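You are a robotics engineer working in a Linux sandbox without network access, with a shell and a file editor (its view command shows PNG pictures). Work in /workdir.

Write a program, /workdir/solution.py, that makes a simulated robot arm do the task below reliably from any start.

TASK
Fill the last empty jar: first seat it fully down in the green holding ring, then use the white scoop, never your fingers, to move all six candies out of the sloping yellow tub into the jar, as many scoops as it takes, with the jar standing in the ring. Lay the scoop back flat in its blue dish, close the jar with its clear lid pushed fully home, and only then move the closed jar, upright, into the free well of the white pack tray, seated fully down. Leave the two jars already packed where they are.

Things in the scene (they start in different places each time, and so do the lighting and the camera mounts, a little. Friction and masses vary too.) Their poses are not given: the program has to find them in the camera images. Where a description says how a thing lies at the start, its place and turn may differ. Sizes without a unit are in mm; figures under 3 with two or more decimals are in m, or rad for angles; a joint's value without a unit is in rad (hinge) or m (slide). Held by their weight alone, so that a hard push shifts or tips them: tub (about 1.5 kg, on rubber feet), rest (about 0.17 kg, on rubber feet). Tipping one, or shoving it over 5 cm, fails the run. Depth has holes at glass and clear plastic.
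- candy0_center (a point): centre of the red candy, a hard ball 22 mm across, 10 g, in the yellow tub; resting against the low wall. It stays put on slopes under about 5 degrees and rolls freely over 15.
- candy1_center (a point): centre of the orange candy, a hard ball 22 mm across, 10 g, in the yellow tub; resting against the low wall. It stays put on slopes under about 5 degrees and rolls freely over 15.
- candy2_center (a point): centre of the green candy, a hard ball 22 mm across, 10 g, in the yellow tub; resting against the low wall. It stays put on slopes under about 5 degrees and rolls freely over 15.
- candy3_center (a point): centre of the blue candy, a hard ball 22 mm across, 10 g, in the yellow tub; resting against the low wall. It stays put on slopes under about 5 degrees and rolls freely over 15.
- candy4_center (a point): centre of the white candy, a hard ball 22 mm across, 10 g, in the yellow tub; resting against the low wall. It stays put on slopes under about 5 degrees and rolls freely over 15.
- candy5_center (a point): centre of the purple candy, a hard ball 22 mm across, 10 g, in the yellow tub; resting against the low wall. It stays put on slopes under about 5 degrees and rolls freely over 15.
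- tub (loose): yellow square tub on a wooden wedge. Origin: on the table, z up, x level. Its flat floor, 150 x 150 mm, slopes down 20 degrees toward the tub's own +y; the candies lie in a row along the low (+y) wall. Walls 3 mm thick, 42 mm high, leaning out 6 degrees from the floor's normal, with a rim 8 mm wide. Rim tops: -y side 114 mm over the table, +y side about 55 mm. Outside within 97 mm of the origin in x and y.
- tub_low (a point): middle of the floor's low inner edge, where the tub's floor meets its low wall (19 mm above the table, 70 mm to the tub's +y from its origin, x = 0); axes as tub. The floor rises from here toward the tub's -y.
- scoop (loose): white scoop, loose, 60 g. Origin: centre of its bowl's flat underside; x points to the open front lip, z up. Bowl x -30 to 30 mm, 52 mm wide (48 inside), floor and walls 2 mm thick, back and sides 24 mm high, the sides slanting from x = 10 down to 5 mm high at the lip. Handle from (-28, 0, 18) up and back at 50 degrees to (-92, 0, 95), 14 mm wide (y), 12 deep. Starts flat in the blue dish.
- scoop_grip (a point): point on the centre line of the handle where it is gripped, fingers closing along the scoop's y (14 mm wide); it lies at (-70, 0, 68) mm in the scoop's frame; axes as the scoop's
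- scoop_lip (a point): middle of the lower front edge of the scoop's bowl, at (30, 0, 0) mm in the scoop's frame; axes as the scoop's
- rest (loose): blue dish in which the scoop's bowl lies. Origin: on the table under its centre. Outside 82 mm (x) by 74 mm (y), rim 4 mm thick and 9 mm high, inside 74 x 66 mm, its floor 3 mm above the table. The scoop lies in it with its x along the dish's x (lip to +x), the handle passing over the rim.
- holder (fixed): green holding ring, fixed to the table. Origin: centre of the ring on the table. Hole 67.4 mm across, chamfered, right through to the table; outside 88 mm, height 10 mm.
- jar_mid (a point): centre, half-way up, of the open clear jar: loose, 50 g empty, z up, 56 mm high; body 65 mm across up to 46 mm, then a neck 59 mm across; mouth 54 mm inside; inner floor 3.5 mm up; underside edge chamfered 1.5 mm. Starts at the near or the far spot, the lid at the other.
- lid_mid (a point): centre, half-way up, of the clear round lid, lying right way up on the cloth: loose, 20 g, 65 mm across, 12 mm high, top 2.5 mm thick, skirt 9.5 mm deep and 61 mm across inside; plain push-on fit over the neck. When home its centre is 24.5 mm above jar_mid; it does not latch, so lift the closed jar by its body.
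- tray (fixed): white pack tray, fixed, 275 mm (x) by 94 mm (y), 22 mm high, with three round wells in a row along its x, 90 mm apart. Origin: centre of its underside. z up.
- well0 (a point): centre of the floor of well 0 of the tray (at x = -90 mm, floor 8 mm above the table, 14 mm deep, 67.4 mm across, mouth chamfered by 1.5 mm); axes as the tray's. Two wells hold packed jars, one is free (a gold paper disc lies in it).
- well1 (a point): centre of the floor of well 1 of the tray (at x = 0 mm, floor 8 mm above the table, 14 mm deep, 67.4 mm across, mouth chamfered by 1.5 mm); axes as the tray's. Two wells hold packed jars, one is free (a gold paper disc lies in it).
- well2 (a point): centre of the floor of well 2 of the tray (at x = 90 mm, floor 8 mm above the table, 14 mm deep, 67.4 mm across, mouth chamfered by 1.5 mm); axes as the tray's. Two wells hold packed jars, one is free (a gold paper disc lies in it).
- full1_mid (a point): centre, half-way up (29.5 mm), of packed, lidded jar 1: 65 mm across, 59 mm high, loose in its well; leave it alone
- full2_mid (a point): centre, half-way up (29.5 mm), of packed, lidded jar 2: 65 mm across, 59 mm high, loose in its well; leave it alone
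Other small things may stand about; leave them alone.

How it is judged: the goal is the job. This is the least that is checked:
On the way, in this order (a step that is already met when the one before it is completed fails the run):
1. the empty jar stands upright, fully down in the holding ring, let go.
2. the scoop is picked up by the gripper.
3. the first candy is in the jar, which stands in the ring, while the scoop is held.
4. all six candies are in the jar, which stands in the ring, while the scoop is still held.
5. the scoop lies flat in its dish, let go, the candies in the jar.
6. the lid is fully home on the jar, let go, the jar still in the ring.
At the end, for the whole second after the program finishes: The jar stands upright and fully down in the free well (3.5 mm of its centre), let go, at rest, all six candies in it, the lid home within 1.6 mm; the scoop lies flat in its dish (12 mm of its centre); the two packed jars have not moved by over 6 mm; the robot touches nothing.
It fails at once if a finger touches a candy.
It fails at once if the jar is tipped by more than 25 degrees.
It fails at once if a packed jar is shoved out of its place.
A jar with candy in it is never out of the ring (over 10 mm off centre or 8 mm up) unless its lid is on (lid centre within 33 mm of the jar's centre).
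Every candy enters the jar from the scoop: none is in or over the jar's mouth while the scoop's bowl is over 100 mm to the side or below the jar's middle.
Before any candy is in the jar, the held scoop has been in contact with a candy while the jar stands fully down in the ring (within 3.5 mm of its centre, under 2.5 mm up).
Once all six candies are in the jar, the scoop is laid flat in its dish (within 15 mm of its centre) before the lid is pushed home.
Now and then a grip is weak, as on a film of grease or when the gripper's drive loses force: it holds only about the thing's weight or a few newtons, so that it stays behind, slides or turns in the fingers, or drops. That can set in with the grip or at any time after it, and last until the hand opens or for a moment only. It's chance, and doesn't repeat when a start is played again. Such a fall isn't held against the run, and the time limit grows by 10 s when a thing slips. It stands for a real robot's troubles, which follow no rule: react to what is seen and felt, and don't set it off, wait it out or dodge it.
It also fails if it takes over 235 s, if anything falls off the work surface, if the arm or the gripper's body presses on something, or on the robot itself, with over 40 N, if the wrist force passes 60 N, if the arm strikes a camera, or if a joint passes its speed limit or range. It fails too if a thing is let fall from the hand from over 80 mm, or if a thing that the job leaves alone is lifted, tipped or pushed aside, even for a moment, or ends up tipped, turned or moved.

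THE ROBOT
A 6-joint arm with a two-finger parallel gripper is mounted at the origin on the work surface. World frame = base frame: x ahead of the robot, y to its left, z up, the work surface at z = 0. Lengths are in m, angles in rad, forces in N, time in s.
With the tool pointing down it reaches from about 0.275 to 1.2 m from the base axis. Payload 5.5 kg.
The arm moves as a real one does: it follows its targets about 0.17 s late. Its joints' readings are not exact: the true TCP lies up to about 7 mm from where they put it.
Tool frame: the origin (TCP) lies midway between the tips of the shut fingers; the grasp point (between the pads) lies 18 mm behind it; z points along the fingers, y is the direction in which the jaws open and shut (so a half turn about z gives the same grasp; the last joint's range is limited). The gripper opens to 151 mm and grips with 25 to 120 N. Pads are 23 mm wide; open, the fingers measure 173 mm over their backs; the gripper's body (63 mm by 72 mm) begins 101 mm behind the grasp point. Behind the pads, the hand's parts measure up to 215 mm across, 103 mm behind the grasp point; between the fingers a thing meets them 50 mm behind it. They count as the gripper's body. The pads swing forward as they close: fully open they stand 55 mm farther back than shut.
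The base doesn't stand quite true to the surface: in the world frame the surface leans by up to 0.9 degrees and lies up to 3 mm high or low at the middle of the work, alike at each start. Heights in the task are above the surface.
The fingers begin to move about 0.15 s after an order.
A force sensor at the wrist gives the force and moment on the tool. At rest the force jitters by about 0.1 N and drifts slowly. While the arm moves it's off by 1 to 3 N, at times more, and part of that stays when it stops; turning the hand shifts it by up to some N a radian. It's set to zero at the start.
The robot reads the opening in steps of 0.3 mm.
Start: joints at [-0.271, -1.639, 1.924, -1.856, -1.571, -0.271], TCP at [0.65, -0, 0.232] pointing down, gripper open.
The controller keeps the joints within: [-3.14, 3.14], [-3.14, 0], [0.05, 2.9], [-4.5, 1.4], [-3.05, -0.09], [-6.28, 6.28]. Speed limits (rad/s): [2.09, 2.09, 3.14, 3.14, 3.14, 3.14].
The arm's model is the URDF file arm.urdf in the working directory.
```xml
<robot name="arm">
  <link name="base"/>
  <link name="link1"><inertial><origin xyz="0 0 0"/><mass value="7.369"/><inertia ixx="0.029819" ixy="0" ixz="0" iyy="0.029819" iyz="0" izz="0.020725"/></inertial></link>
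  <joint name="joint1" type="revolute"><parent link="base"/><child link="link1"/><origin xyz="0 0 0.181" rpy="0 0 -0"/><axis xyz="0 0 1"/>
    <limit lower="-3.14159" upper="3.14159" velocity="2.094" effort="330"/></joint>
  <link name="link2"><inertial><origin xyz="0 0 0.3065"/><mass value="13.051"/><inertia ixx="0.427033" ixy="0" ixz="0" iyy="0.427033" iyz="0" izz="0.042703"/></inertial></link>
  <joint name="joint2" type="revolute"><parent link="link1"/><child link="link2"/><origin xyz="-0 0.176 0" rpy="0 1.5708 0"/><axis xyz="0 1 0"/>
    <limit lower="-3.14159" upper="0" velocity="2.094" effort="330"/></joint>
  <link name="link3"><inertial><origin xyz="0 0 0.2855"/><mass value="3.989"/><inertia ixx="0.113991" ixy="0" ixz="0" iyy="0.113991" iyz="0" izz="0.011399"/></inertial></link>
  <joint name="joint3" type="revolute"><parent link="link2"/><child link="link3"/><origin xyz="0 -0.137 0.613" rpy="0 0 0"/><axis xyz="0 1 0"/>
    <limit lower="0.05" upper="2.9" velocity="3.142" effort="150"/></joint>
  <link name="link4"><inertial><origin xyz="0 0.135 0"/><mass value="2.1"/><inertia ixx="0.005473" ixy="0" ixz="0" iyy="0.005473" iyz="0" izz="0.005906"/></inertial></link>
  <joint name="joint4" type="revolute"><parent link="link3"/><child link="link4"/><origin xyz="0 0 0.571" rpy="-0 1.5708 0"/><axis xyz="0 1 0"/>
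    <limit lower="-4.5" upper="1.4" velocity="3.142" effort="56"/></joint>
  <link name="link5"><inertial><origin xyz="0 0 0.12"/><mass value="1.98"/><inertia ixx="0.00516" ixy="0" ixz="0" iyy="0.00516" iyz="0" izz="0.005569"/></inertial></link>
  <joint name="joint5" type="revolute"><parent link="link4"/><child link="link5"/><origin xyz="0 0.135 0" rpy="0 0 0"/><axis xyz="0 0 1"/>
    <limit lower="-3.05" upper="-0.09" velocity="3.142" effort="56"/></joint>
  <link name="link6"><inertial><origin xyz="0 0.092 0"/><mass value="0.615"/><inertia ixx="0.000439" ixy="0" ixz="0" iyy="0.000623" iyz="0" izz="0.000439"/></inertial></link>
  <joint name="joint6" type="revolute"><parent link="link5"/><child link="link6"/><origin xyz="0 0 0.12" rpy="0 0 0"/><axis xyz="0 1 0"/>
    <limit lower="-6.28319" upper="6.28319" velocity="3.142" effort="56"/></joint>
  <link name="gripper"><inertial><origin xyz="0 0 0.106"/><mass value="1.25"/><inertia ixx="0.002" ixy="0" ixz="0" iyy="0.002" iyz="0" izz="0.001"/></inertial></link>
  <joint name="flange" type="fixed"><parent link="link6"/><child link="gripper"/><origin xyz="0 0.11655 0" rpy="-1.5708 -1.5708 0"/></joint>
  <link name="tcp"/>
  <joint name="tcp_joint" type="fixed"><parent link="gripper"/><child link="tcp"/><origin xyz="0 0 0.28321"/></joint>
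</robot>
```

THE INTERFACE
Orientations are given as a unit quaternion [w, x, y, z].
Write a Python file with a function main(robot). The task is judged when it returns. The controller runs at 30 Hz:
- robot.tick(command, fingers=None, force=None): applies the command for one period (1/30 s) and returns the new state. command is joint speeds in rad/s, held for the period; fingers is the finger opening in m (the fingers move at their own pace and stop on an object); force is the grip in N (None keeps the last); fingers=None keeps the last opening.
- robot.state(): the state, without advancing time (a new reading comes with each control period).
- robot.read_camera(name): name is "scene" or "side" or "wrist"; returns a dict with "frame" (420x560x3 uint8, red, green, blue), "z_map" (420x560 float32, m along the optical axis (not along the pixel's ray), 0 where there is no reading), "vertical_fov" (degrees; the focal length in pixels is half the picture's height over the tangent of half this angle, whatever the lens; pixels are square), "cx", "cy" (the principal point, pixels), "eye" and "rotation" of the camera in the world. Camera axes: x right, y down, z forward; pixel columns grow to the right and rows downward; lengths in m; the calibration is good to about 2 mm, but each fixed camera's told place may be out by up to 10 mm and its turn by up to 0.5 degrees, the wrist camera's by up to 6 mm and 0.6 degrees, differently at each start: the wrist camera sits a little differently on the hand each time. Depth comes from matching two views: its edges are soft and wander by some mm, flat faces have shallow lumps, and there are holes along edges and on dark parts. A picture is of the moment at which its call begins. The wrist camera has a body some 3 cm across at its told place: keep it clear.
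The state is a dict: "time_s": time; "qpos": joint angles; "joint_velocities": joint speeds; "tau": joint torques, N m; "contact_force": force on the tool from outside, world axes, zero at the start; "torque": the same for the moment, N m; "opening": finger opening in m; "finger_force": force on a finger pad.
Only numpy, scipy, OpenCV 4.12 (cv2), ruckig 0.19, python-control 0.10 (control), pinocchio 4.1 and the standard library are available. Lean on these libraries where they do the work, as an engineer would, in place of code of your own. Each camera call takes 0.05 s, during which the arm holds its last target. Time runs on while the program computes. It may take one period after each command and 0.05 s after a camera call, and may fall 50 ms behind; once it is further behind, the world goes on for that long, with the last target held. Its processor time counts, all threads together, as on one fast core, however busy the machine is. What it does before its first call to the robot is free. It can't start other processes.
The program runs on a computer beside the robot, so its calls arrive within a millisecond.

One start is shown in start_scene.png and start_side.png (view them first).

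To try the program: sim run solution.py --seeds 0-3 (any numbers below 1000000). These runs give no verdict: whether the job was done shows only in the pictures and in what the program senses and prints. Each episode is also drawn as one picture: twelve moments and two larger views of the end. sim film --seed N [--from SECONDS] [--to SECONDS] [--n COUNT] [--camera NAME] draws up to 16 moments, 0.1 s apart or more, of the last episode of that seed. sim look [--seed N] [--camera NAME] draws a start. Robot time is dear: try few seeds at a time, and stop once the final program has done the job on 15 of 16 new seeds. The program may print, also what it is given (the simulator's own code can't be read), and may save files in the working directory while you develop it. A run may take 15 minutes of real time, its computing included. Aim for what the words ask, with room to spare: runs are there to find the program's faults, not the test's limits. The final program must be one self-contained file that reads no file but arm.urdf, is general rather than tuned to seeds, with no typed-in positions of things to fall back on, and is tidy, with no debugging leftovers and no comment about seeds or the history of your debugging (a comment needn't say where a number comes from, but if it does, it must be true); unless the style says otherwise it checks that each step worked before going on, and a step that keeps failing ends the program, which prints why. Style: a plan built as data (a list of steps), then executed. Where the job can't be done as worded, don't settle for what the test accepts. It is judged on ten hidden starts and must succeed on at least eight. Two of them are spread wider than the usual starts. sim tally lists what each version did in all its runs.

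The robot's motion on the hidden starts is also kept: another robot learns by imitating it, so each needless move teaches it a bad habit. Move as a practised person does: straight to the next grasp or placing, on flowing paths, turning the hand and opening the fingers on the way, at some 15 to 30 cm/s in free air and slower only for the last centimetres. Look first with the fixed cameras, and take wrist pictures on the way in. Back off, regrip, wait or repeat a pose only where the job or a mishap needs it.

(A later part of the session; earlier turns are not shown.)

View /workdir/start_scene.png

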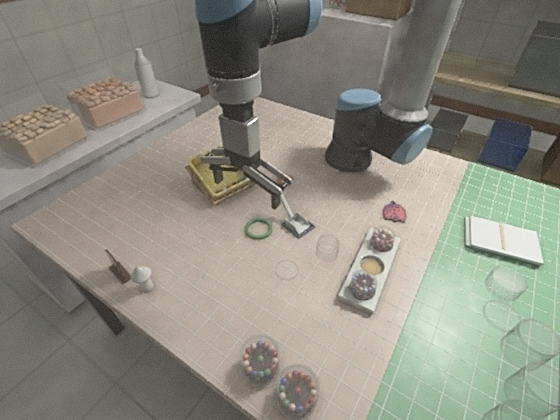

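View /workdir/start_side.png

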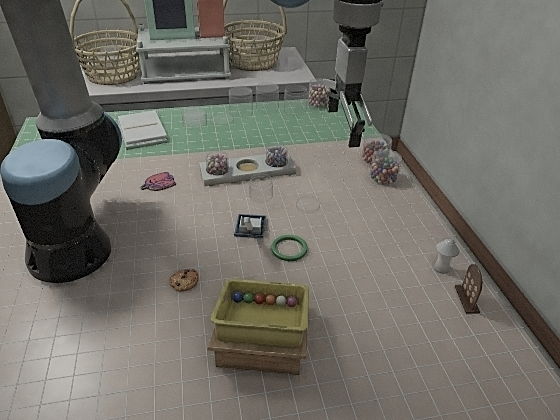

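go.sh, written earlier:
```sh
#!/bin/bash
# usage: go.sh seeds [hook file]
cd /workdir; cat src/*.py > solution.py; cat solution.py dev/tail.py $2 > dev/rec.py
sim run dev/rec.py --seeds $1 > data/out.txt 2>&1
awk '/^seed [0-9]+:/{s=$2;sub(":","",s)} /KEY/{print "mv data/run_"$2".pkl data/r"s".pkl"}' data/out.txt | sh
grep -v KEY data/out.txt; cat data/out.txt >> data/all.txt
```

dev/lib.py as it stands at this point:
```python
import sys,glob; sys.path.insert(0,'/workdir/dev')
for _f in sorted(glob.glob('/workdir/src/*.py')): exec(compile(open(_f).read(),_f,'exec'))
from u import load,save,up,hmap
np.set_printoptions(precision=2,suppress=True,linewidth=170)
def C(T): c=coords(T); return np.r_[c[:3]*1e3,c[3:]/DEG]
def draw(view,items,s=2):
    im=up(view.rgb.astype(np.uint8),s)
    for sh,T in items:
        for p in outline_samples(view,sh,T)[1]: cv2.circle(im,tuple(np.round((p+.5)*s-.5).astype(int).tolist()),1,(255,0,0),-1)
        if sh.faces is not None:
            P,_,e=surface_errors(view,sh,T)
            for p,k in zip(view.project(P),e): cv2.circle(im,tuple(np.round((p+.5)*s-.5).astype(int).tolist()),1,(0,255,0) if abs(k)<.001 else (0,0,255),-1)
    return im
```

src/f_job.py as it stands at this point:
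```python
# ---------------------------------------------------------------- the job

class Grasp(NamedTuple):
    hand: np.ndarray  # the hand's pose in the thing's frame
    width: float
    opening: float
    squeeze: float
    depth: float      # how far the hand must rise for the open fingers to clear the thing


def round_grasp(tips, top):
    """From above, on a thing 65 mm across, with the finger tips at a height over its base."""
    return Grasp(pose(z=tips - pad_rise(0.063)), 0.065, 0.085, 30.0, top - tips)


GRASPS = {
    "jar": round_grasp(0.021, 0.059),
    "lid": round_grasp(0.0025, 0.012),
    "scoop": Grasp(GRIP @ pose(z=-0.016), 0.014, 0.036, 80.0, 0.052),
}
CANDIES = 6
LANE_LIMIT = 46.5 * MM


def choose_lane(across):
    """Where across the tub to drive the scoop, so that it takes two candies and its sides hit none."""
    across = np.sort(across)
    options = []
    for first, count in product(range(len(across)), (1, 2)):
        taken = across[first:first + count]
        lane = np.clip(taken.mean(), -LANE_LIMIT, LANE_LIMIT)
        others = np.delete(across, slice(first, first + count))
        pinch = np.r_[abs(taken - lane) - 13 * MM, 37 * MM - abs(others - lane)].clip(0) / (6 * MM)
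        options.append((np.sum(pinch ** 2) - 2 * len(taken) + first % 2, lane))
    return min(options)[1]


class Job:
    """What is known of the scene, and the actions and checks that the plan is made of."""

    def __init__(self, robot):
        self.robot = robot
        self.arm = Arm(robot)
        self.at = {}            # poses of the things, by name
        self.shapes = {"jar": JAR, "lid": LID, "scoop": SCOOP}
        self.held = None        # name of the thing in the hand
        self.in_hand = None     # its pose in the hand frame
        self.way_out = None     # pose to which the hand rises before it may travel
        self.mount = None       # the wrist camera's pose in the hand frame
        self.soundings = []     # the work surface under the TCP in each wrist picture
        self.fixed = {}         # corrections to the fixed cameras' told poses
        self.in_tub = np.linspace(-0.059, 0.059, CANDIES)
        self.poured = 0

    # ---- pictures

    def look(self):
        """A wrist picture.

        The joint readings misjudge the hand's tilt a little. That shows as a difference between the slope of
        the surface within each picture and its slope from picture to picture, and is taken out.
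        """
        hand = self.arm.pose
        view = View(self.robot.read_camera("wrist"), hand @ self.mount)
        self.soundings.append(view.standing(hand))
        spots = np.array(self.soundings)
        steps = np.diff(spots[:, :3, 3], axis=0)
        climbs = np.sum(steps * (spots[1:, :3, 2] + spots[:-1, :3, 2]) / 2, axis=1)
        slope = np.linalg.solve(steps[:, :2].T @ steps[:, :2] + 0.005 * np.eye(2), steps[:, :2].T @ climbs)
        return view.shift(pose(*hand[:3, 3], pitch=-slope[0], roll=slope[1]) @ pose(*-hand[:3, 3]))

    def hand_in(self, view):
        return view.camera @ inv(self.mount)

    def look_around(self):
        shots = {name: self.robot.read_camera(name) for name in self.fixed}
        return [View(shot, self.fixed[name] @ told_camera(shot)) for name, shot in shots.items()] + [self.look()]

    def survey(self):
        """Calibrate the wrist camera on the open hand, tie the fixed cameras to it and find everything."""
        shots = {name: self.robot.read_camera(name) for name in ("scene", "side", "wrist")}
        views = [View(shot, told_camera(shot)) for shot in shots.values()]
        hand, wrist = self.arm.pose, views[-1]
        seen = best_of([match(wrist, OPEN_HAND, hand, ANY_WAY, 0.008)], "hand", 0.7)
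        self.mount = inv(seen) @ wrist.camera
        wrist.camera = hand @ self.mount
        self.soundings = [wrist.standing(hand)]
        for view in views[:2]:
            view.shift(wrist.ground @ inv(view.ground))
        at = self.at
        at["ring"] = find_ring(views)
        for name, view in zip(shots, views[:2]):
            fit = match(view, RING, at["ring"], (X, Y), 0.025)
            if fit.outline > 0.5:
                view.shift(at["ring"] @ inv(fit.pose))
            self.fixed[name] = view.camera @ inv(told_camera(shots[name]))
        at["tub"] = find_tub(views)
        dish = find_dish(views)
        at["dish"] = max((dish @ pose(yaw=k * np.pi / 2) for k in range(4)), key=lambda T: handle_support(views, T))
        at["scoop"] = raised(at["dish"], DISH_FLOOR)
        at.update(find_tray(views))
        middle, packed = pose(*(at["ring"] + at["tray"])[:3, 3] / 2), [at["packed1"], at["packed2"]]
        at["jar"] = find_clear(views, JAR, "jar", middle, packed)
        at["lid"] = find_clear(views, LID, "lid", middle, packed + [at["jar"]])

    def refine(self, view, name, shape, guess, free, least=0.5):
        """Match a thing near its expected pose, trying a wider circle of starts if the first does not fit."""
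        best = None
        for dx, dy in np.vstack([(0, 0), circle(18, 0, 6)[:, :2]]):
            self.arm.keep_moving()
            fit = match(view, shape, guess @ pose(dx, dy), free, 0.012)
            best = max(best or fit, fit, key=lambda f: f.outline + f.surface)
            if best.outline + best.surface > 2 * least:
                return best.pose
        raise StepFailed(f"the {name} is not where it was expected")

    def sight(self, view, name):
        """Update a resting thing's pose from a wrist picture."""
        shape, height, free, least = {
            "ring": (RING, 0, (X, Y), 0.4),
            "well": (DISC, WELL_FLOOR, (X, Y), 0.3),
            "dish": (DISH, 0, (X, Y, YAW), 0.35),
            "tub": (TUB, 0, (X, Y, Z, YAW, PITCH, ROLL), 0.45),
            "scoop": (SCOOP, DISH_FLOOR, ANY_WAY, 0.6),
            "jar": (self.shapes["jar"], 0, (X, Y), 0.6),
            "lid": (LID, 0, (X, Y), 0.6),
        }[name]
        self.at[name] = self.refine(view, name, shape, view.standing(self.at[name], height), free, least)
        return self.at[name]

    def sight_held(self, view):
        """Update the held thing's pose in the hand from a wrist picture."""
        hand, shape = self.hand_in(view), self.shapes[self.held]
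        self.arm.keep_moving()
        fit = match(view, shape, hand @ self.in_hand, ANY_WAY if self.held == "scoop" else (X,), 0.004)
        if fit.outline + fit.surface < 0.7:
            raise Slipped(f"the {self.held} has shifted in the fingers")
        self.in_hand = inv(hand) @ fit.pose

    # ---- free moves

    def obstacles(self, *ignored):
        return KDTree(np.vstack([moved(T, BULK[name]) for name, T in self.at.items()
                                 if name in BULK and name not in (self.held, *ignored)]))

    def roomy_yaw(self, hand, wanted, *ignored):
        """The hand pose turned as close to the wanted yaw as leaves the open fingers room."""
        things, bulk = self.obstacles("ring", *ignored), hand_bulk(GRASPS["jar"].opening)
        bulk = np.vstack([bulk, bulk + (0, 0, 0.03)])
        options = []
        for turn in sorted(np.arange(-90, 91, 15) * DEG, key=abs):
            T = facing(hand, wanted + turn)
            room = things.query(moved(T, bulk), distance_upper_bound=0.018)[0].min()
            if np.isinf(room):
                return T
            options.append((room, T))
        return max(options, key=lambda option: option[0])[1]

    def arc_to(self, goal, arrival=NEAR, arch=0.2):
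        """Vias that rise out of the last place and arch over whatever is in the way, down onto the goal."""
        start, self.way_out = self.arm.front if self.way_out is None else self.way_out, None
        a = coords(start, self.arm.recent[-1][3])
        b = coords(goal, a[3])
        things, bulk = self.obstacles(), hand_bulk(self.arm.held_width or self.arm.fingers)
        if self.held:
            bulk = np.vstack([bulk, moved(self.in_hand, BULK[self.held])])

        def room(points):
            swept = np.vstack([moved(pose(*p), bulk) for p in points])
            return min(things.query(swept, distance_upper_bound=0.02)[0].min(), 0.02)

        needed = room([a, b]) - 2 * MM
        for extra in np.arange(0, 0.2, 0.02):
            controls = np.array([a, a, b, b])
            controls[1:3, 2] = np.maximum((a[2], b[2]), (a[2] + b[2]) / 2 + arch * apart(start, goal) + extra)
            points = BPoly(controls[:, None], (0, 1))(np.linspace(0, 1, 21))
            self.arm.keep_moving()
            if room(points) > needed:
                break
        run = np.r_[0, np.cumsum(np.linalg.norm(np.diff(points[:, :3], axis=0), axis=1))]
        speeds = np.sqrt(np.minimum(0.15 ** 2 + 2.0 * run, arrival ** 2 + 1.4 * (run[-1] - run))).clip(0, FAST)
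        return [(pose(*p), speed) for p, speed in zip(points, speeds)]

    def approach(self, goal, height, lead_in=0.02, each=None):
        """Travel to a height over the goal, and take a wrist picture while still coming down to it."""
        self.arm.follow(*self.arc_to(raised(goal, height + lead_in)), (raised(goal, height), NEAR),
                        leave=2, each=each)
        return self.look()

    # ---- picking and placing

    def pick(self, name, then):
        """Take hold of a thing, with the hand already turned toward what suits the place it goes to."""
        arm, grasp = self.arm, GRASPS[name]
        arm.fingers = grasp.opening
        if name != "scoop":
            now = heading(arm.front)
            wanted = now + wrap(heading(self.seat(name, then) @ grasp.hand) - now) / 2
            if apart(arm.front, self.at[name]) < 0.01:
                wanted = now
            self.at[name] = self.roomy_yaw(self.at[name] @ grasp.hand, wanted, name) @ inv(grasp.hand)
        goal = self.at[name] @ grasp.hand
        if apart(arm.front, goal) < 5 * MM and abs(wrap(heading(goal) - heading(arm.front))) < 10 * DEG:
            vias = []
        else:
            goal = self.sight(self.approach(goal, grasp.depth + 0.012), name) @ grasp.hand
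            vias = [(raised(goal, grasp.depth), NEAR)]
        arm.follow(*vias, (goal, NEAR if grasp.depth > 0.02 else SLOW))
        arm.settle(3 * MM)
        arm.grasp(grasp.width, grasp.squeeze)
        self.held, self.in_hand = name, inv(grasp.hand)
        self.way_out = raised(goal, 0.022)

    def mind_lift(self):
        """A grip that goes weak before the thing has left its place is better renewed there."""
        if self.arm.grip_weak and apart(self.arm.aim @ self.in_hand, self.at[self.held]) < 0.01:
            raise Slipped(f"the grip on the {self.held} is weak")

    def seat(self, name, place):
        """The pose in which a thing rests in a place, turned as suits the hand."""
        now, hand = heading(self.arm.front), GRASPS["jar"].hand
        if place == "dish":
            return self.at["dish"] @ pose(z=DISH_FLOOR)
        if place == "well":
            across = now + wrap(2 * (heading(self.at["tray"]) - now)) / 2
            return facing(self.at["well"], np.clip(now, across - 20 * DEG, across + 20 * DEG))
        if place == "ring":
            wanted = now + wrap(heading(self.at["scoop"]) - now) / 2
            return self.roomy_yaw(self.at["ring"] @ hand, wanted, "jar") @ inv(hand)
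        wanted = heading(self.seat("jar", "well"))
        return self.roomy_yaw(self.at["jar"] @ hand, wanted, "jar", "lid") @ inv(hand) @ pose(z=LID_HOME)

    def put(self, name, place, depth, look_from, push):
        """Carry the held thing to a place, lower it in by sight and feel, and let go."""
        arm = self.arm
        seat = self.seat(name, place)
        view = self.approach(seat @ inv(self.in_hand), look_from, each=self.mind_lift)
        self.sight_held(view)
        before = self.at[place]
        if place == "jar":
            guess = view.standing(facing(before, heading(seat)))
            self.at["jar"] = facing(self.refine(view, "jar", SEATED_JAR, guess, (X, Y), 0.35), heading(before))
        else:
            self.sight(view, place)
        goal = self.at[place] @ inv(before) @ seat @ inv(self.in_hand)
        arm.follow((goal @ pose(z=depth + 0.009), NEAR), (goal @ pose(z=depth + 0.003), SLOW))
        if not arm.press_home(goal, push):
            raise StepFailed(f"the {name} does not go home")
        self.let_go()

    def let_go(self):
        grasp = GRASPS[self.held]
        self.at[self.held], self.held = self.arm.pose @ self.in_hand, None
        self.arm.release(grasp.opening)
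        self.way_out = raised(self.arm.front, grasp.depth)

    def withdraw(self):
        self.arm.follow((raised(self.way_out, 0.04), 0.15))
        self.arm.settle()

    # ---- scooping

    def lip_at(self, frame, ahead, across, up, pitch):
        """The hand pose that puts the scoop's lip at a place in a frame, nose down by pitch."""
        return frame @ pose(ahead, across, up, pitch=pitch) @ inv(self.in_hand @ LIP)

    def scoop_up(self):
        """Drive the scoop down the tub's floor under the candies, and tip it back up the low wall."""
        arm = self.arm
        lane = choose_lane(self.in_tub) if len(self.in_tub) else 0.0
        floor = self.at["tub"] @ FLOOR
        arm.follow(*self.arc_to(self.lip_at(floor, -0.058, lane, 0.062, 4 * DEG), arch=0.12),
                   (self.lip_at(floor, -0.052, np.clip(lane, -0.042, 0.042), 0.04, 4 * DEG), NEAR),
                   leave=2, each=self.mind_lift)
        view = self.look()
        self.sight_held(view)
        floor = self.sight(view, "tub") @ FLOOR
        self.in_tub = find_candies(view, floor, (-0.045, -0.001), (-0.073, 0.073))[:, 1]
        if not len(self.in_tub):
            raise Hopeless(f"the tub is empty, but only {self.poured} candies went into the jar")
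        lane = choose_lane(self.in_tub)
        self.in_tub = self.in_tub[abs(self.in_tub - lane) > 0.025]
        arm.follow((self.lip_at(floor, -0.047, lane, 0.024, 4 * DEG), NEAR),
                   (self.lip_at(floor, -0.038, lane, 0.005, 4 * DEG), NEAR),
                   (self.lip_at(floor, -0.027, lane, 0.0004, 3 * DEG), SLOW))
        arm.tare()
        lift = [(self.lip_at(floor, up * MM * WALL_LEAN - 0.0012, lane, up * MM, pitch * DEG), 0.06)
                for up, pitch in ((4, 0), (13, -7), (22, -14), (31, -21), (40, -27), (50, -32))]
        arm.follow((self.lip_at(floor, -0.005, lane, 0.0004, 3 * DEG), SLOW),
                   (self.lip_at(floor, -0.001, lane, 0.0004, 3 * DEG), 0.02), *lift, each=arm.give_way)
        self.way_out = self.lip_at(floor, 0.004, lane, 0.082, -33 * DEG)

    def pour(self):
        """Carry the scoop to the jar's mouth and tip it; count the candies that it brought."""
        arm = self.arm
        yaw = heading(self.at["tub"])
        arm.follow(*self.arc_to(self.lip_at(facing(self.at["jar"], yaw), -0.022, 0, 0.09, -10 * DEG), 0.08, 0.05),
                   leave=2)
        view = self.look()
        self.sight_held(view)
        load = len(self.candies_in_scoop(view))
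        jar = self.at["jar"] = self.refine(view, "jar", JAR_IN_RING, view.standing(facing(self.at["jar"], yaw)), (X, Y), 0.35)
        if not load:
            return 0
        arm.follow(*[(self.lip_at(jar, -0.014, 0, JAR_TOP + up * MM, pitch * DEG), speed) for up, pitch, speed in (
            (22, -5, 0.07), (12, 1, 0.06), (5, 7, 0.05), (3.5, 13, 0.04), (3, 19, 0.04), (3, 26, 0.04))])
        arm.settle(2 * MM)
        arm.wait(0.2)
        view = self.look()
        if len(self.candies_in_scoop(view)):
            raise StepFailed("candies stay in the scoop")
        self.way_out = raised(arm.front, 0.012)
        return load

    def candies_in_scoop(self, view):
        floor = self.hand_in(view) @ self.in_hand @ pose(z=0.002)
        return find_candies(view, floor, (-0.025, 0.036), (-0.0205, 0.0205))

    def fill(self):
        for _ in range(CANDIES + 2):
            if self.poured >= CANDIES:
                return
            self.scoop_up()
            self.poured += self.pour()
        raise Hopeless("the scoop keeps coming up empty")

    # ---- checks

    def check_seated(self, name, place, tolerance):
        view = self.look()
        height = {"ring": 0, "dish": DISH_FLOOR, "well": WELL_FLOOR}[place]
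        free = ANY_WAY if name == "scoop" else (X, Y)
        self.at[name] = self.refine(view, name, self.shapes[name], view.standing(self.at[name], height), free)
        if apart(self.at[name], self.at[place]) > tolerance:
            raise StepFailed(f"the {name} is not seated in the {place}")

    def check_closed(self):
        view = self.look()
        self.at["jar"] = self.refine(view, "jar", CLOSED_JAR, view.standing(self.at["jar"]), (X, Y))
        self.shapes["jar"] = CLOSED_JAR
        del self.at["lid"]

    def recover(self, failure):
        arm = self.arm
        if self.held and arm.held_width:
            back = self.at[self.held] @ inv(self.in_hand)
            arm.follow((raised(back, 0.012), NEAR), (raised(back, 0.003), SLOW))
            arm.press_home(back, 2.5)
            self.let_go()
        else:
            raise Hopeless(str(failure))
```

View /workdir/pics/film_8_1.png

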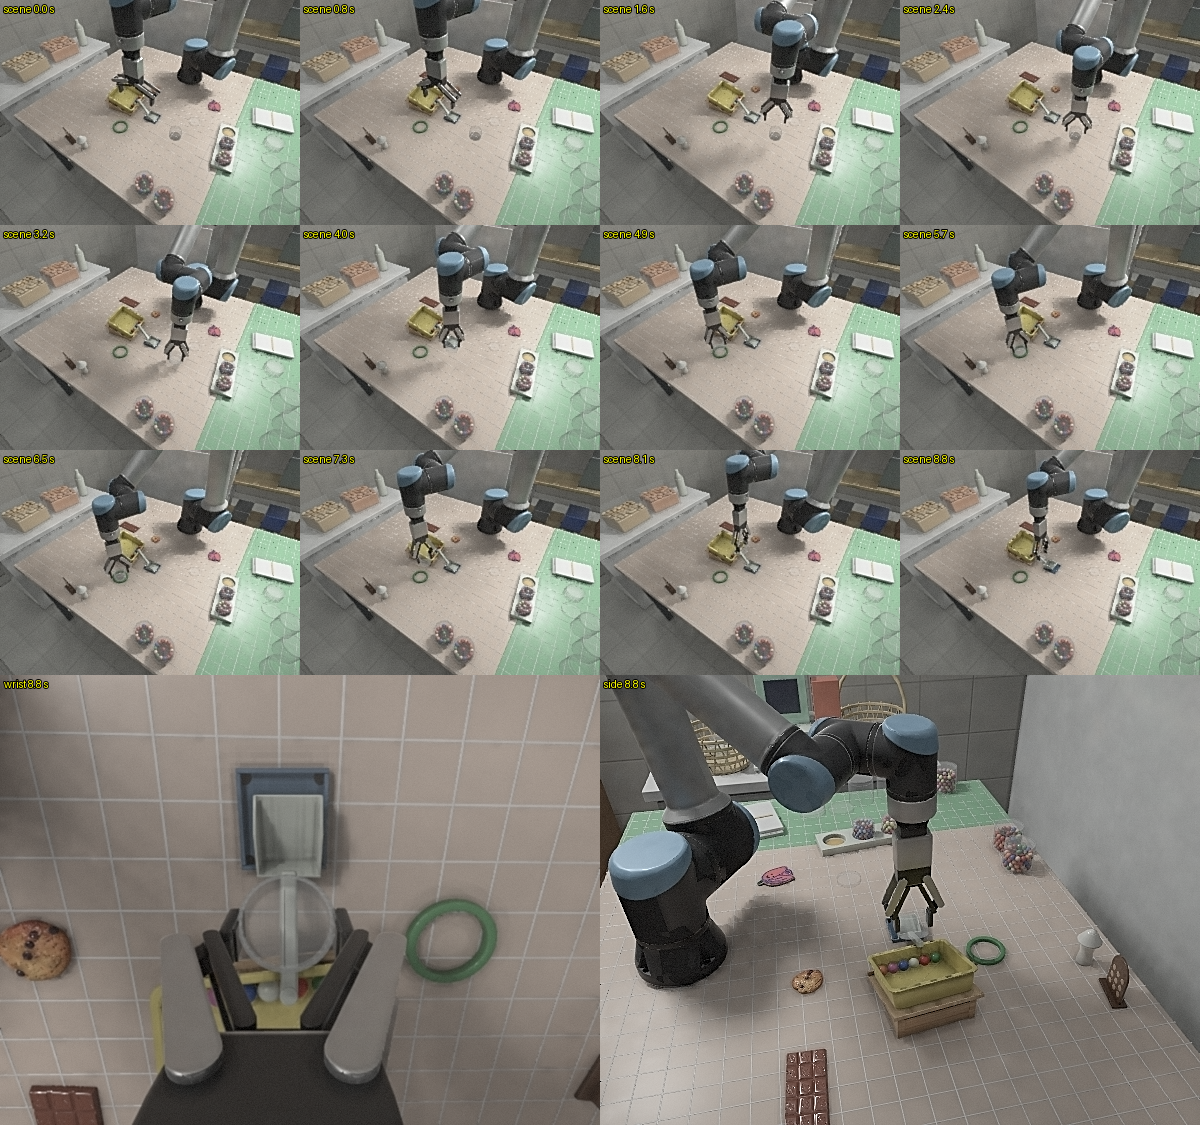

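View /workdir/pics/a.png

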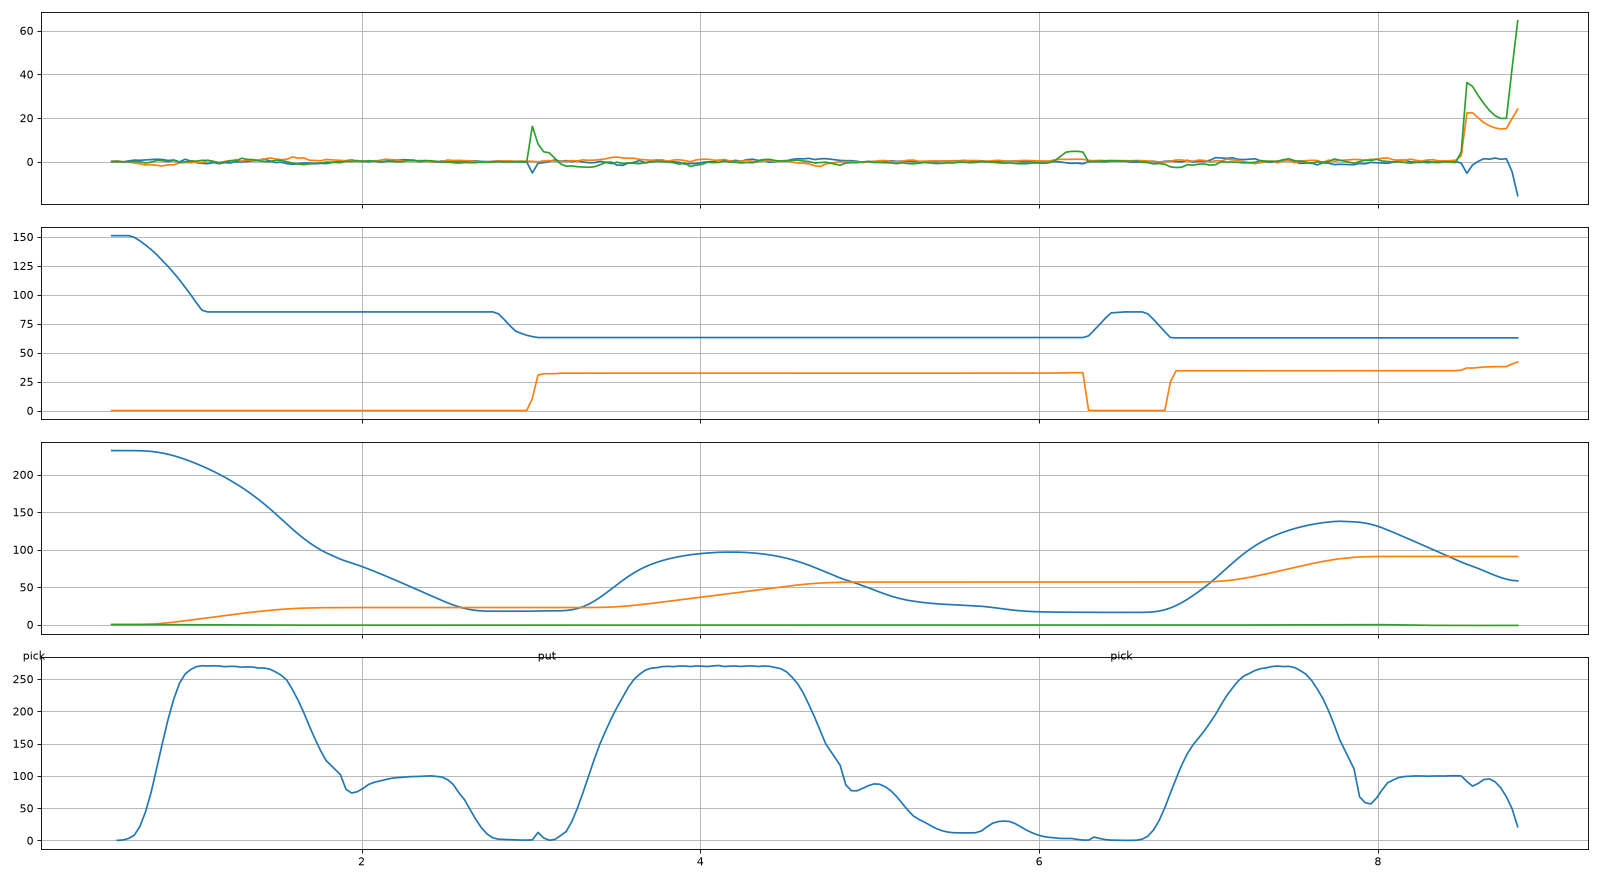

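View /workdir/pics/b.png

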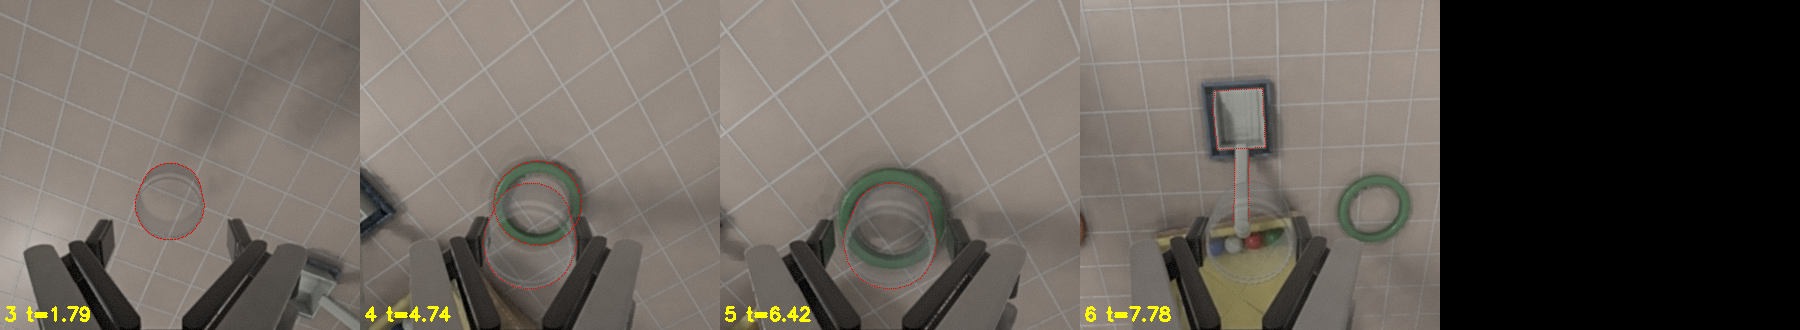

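```bash
cd /workdir; cat > dev/ed.py <<'E'
def rep(f,*pairs):
    f='/workdir/src/'+f;s=open(f).read()
    for a,b in zip(pairs[::2],pairs[1::2]):
        assert s.count(a)==1,(s.count(a),a)
        s=s.replace(a,b)
    open(f,'w').write(s)
E
cd dev; python3 - <<'E'
from ed import rep
rep('f_job.py','''        arm.fingers = grasp.opening
        if name != "scoop":''','''        clear_at = 0.0 if self.way_out is None else self.way_out[2, 3]

        def set_fingers():
            if arm.pose[2, 3] > clear_at:
                arm.fingers = grasp.opening

        if name != "scoop":''',"grasp.depth + 0.012), name)","grasp.depth + 0.012, each=set_fingers), name)",
"self.arm.held_width or self.arm.fingers",'self.arm.held_width or GRASPS["jar"].opening')
E
cd ..; time dev/go.sh 1; python3 dev/rep.py 1 2>&1
```

View /workdir/pics/a.png

View /workdir/pics/b.png

```text
seed 1: ran (48.08 s, 0.8 s of it while the program computed)
  peaks (forces smoothed over 0.04 s; joint_speed as a share of its limit): {'wrist_N': 9.44, 'joint_speed': 0.34}
  printed:
    The jar is filled, closed and packed.
seed 1 drawn, picture: /workdir/pics/film_9_1.png
1 run
0 pick ['jar', 'ring']
2.2     pic3 JAR [549.5 162.4   3.7  22.7  -0.9   0.4] d[-0.3  2.4  0. ] 1.00 1.00
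3.05 grasp []
3.45 put ['jar', 'ring']
5.15   in_hand [0.0, 0.0, -14.2, 0.0, -0.0, 0.0]
5.15     pic4 JAR [ 659.1 -124.9   55.7   55.8   -0.7   -0.2] d[0. 0. 0.] 0.99 0.99
5.15     pic4 RING [ 660.5 -131.3    1.9    0.    -0.4    0.5] d[-1.6  1.5  0. ] 0.93 0.93
5.47 press_home []
6.53   pressed True [0.0, 0.0, 0.4] [-0.7, 0.7, 3.2]
6.53 let_go []
6.83     pic5 JAR [ 660.8 -131.5    2.    56.7   -0.6   -0.1] d[ 0.3 -0.2  0. ] 1.00 1.00
6.92 pick ['scoop', 'dish']
8.18     pic6 SCOOP [502.7 -14.5   4.8  90.9  -1.3  -1.8] d[4.4 1.9 0.6] 0.92 0.93
9.2 grasp []
9.6 scoop_up []
10.83   in_hand [68.8, 0.0, -53.0, -1.2, 0.7, -0.4]
10.83     pic7 SCOOP [ 488.3 -203.3  107.    96.9   22.8   -1.7] d[ 0.2 -1.5 -0.5] 0.88 0.87
10.83     pic7 TUB [ 488.4 -221.5    1.    97.4   -0.2   -0.5] d[-2.3  2.3  0.7] 0.97 0.72
10.92 candies [[-10.0, 62.1], [-10.0, 38.1], [-10.2, -30.9], [-10.0, -54.9], [-10.2, 15.7], [-10.5, -6.4]]
13.62 pour []
14.52   in_hand [69.0, 0.1, -53.2, -1.1, 0.6, -0.4]
14.52 candies [[-16.3, 11.4], [-16.1, -9.9]]
14.52     pic8 SCOOP [ 624.9 -172.   105.5   97.4  -11.6   -0.2] d[-0.1  0.2 -0.1] 0.79 0.74
14.52     pic8 JAR_IN_RING [ 658.8 -131.6    0.6   97.4   -0.3   -0.1] d[-2.  -0.2 -0. ] 0.89 0.89
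16.43 candies []
16.43 scoop_up []
17.58   in_hand [68.5, -0.0, -54.1, -1.0, 1.3, -0.6]
17.58     pic10 SCOOP [ 492.3 -211.5  112.2   97.3   24.3   -0.5] d[ 0.2 -0.8 -0.6] 0.88 0.90
17.58     pic10 TUB [ 488.4 -221.5    1.1   97.4   -0.3   -0.5] d[-0.  -0.   0.8] 0.91 0.75
17.67 candies [[-9.5, 16.2], [-9.9, 61.7], [-10.1, -5.8], [-9.5, 38.0]]
20.07 pour []
21.13     pic11 SCOOP [ 623.7 -176.1  104.5   97.2  -11.4    0.2] d[-0.1  0.   0. ] 0.78 0.75
21.13     pic11 JAR_IN_RING [ 659.3 -129.6    0.8   97.4   -0.3   -0.2] d[0.5 2.  0. ] 0.93 0.93
21.22   in_hand [68.6, 0.1, -54.1, -1.2, 1.2, -0.4]
21.22 candies [[-16.6, 11.3], [-16.1, -9.9]]
23.12 candies []
23.12 scoop_up []
24.47   in_hand [67.8, 0.1, -54.7, -0.7, 1.9, -0.8]
24.47     pic13 SCOOP [ 449.9 -217.4  113.3   97.6   24.    -0.7] d[ 0.1 -1.  -0.3] 0.88 0.90
24.47     pic13 TUB [ 488.  -221.1    1.    97.3   -0.5   -0.3] d[-0.4  0.4  0.8] 0.97 0.81
24.55 candies [[-10.3, 64.5], [-10.0, 42.5]]
26.98 pour []
28.18     pic14 SCOOP [ 620.1 -176.1  105.    96.8  -11.4    0.8] d[-0.2  0.1 -0.1] 0.74 0.77
28.18     pic14 JAR_IN_RING [ 659.7 -129.7    1.    97.3   -0.4   -0.3] d[ 0.5 -0.   0. ] 0.91 0.91
28.27   in_hand [67.9, 0.3, -54.8, -1.2, 1.8, -0.0]
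28.27 candies [[-16.4, 11.8], [-15.9, -9.6]]
30.13 candies []
30.13 put ['scoop', 'dish']
31.45     pic16 SCOOP [502.1 -20.2  65.5  91.4   0.7  -1.6] d[ 0.4 -0.6 -0.5] 0.83 0.88
31.45     pic16 DISH [499.5 -17.5   1.1  90.2  -0.5  -0.5] d[ 1.3 -1.1  0. ] 0.64 0.64
31.53   in_hand [67.2, -0.1, -55.4, -0.8, 2.3, -0.9]
31.9 press_home []
32.77   pressed True [-0.0, 0.0, 0.4] [-0.7, 0.1, 2.4]
32.77 let_go []
33.07     pic17 SCOOP [499.8 -17.2   4.5  90.4  -0.7  -1.4] d[0.3 0.4 0.4] 0.82 0.89
33.15 pick ['lid', 'jar']
35.08     pic18 LID [400.9 210.6   2.8  58.5  -1.   -0.3] d[1.3 4.4 0.1] 1.00 1.00
35.73 grasp []
36.13 put ['lid', 'jar']
38.33     pic19 LID [ 655.3 -123.9  114.3   26.6   -0.5    0.7] d[0.2 0.1 0. ] 0.89 0.89
38.33     pic19 SEATED_JAR [ 661.4 -129.9    1.8   26.    -0.7    0.2] d[ 1.7 -0.2  0. ] 0.57 0.57
38.42   in_hand [0.3, 0.0, 4.3, 0.0, 0.0, 0.0]
38.78 press_home []
39.82   pressed True [0.1, -0.1, 0.7] [-1.8, 0.7, 6.0]
39.82 let_go []
40.12     pic20 CLOSED_JAR [ 661.4 -130.2    2.    97.3   -0.4   -0.6] d[ 0.  -0.2 -0. ] 1.00 1.00
40.2 pick ['jar', 'well']
40.77 grasp []
41.13 put ['jar', 'well']
44.0     pic21 CLOSED_JAR [385.7 393.   69.1  26.   -0.8   0.2] d[0.4 0.2 0. ] 0.97 0.97
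44.0     pic21 DISC [383.9 399.6  13.4   6.   -1.    0.9] d[0.8 2.4 0.1] 0.43 0.43
44.08   in_hand [0.5, -0.0, -14.2, 0.0, 0.0, 0.0]
44.28 press_home []
45.48   pressed True [-0.1, -0.0, 0.3] [-0.9, -0.7, 4.6]
45.48 let_go []
45.75     pic22 CLOSED_JAR [383.9 399.2  13.4  26.   -1.2   0.6] d[ 0.1 -0.3 -0. ] 1.00 1.00
45.83 withdraw []
gaps []

real	2m45.201s
user	0m0.073s
sys	0m0.049s
```

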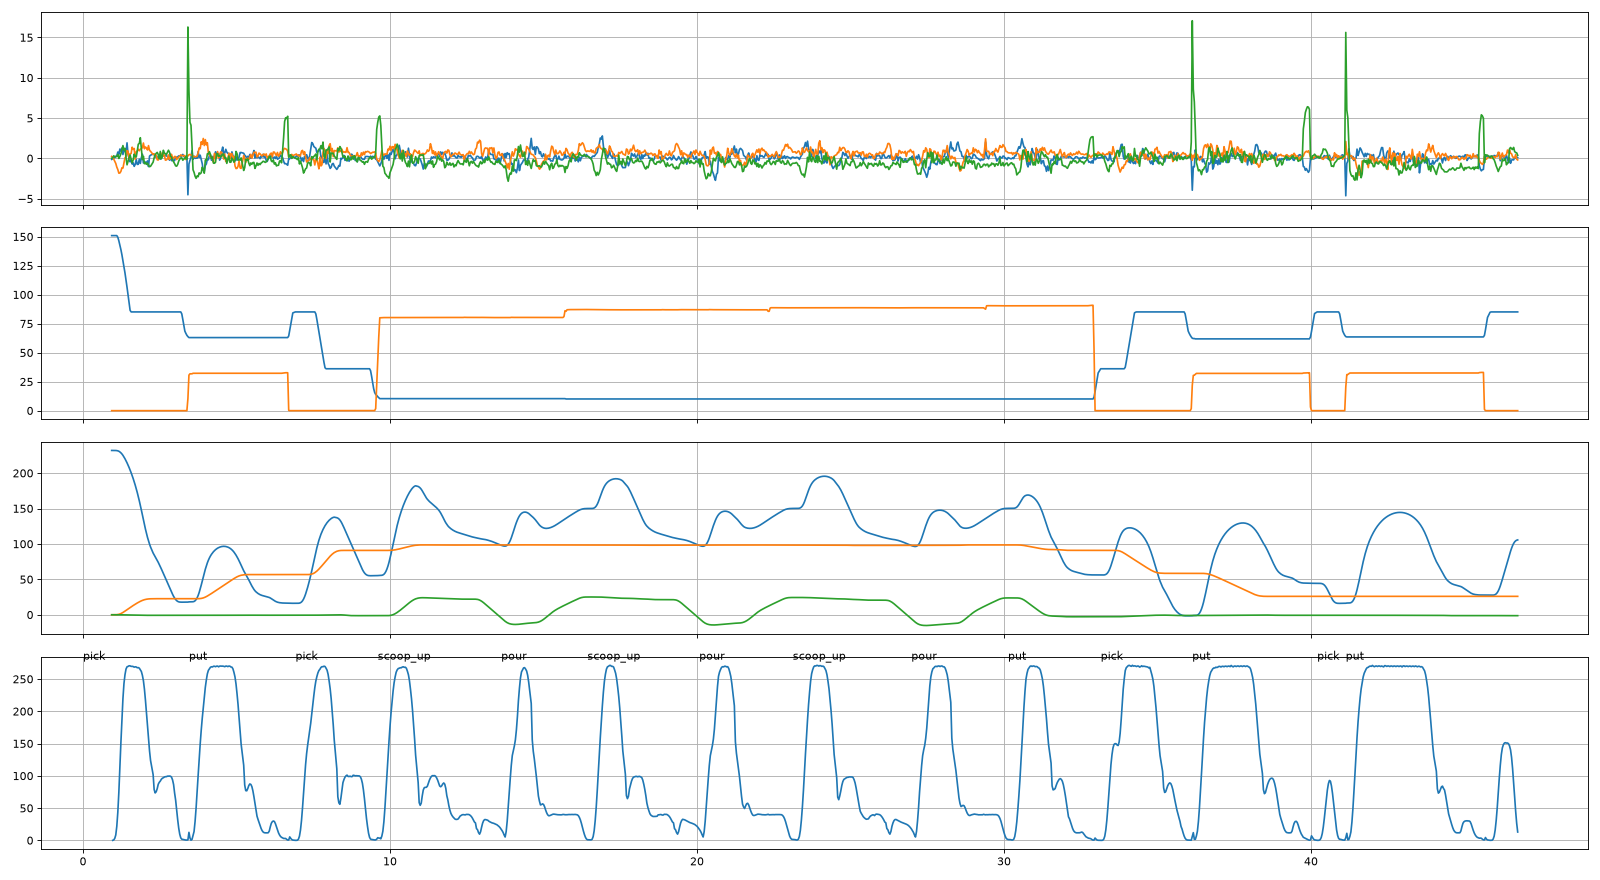

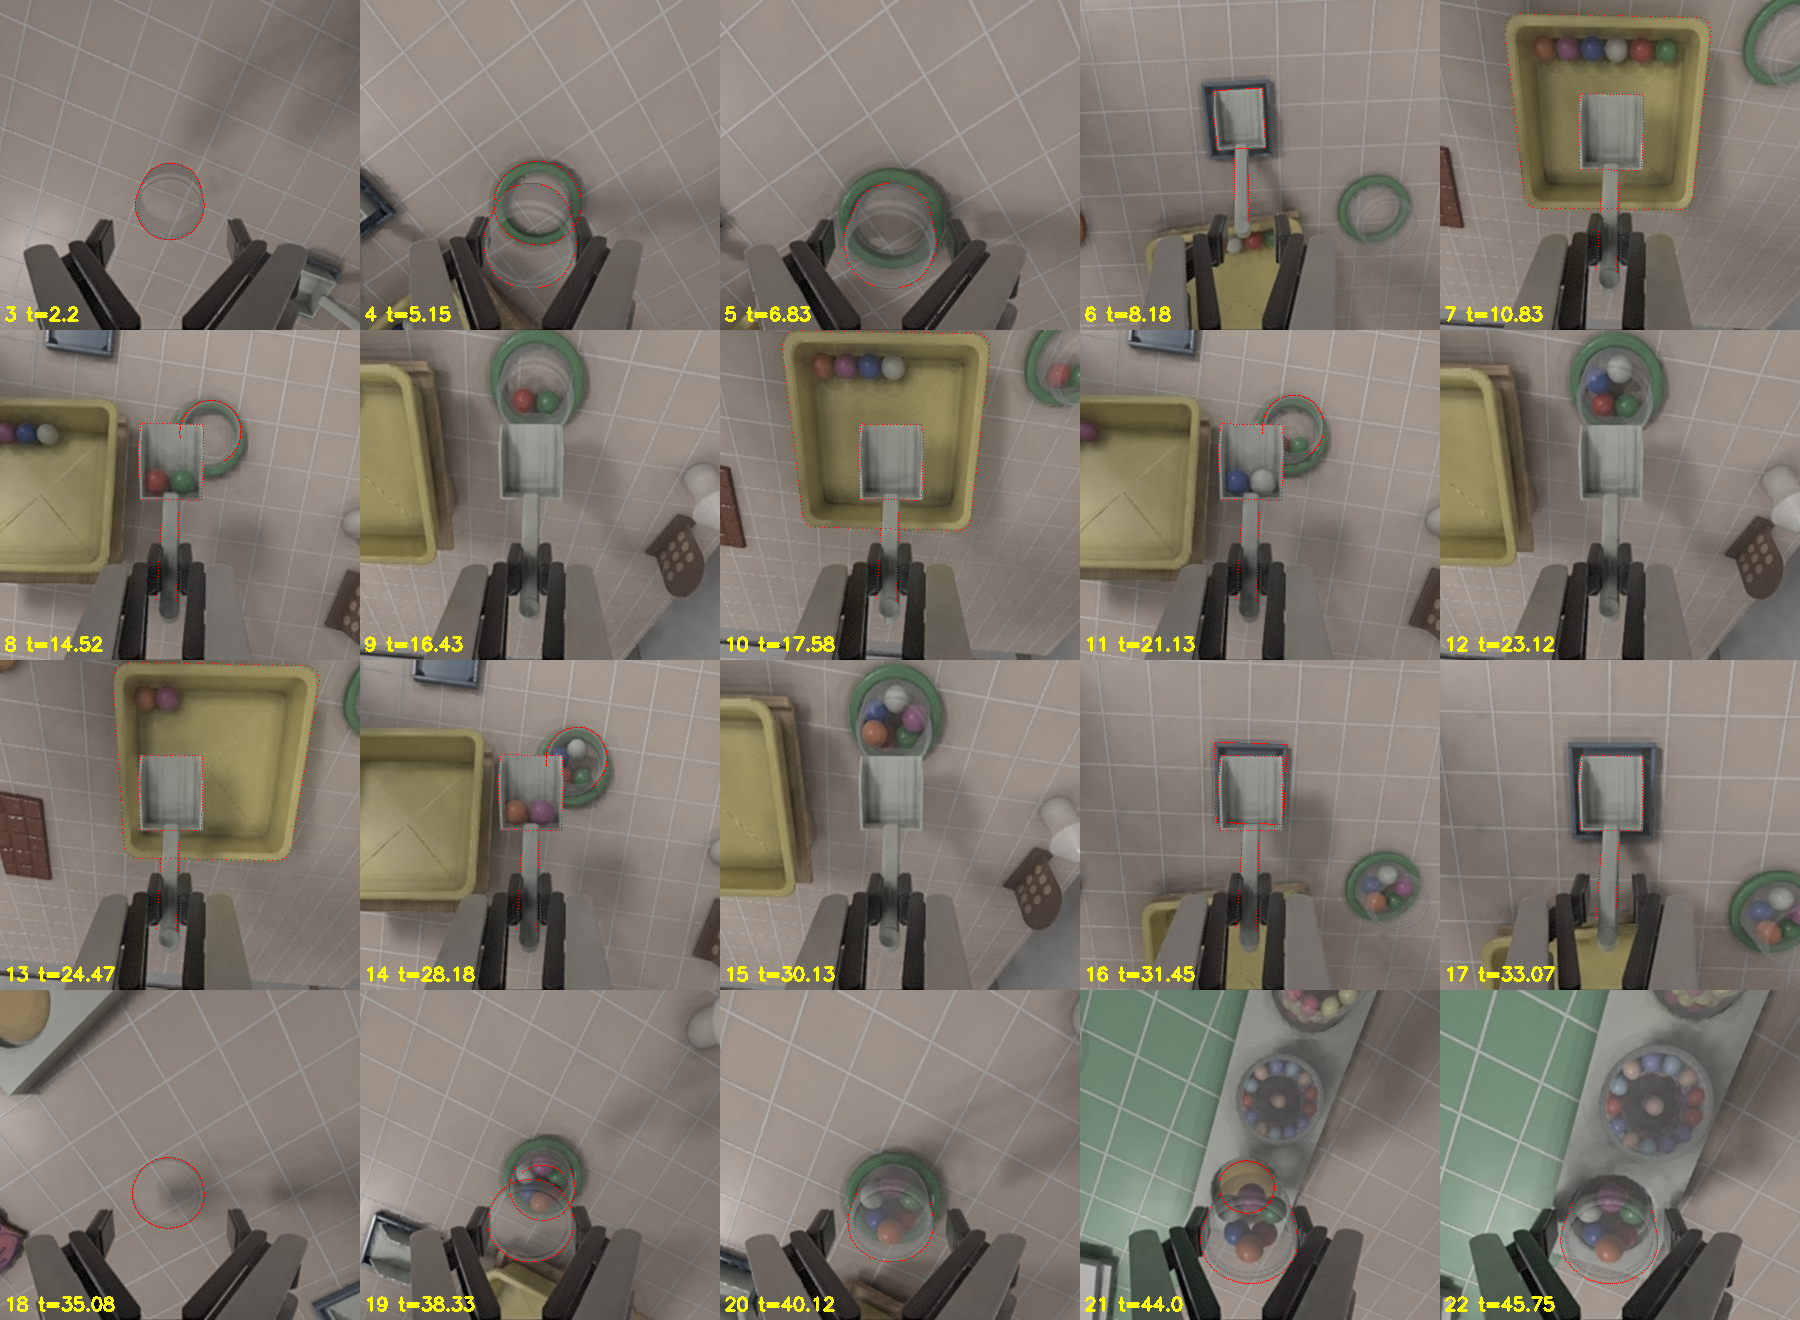

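```bash
cd /workdir; time dev/go.sh 0,2,3,4
```

```text
seed 0: stopped at 48.25 s: the force at the wrist passed 60 N (48.25 s, 0.61 s of it while the program computed)
  peaks (forces smoothed over 0.04 s; joint_speed as a share of its limit): {'wrist_N': 60.33, 'joint_speed': 0.48}
  printed:
    pack the jar: the jar does not go home
seed 2: ran (47.05 s, 0.97 s of it while the program computed)
  peaks (forces smoothed over 0.04 s; joint_speed as a share of its limit): {'wrist_N': 9.41, 'joint_speed': 0.41}
  printed:
    The jar is filled, closed and packed.
seed 3: stopped at 34.13 s: the force at the wrist passed 60 N (34.13 s, 0.72 s of it while the program computed)
  peaks (forces smoothed over 0.04 s; joint_speed as a share of its limit): {'wrist_N': 66.5, 'joint_speed': 0.6}
  printed:
seed 4: stopped at 33.23 s: the force at the wrist passed 60 N (33.23 s, 0.46 s of it while the program computed)
  peaks (forces smoothed over 0.04 s; joint_speed as a share of its limit): {'wrist_N': 61.34, 'joint_speed': 0.45}
  printed:
seed 0 drawn, picture: /workdir/pics/film_13_0.png
seed 2 drawn, picture: /workdir/pics/film_13_2.png
seed 3 drawn, picture: /workdir/pics/film_13_3.png
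seed 4 drawn, picture: /workdir/pics/film_13_4.png
4 run

real	3m4.078s
user	0m0.095s
sys	0m0.031s
```

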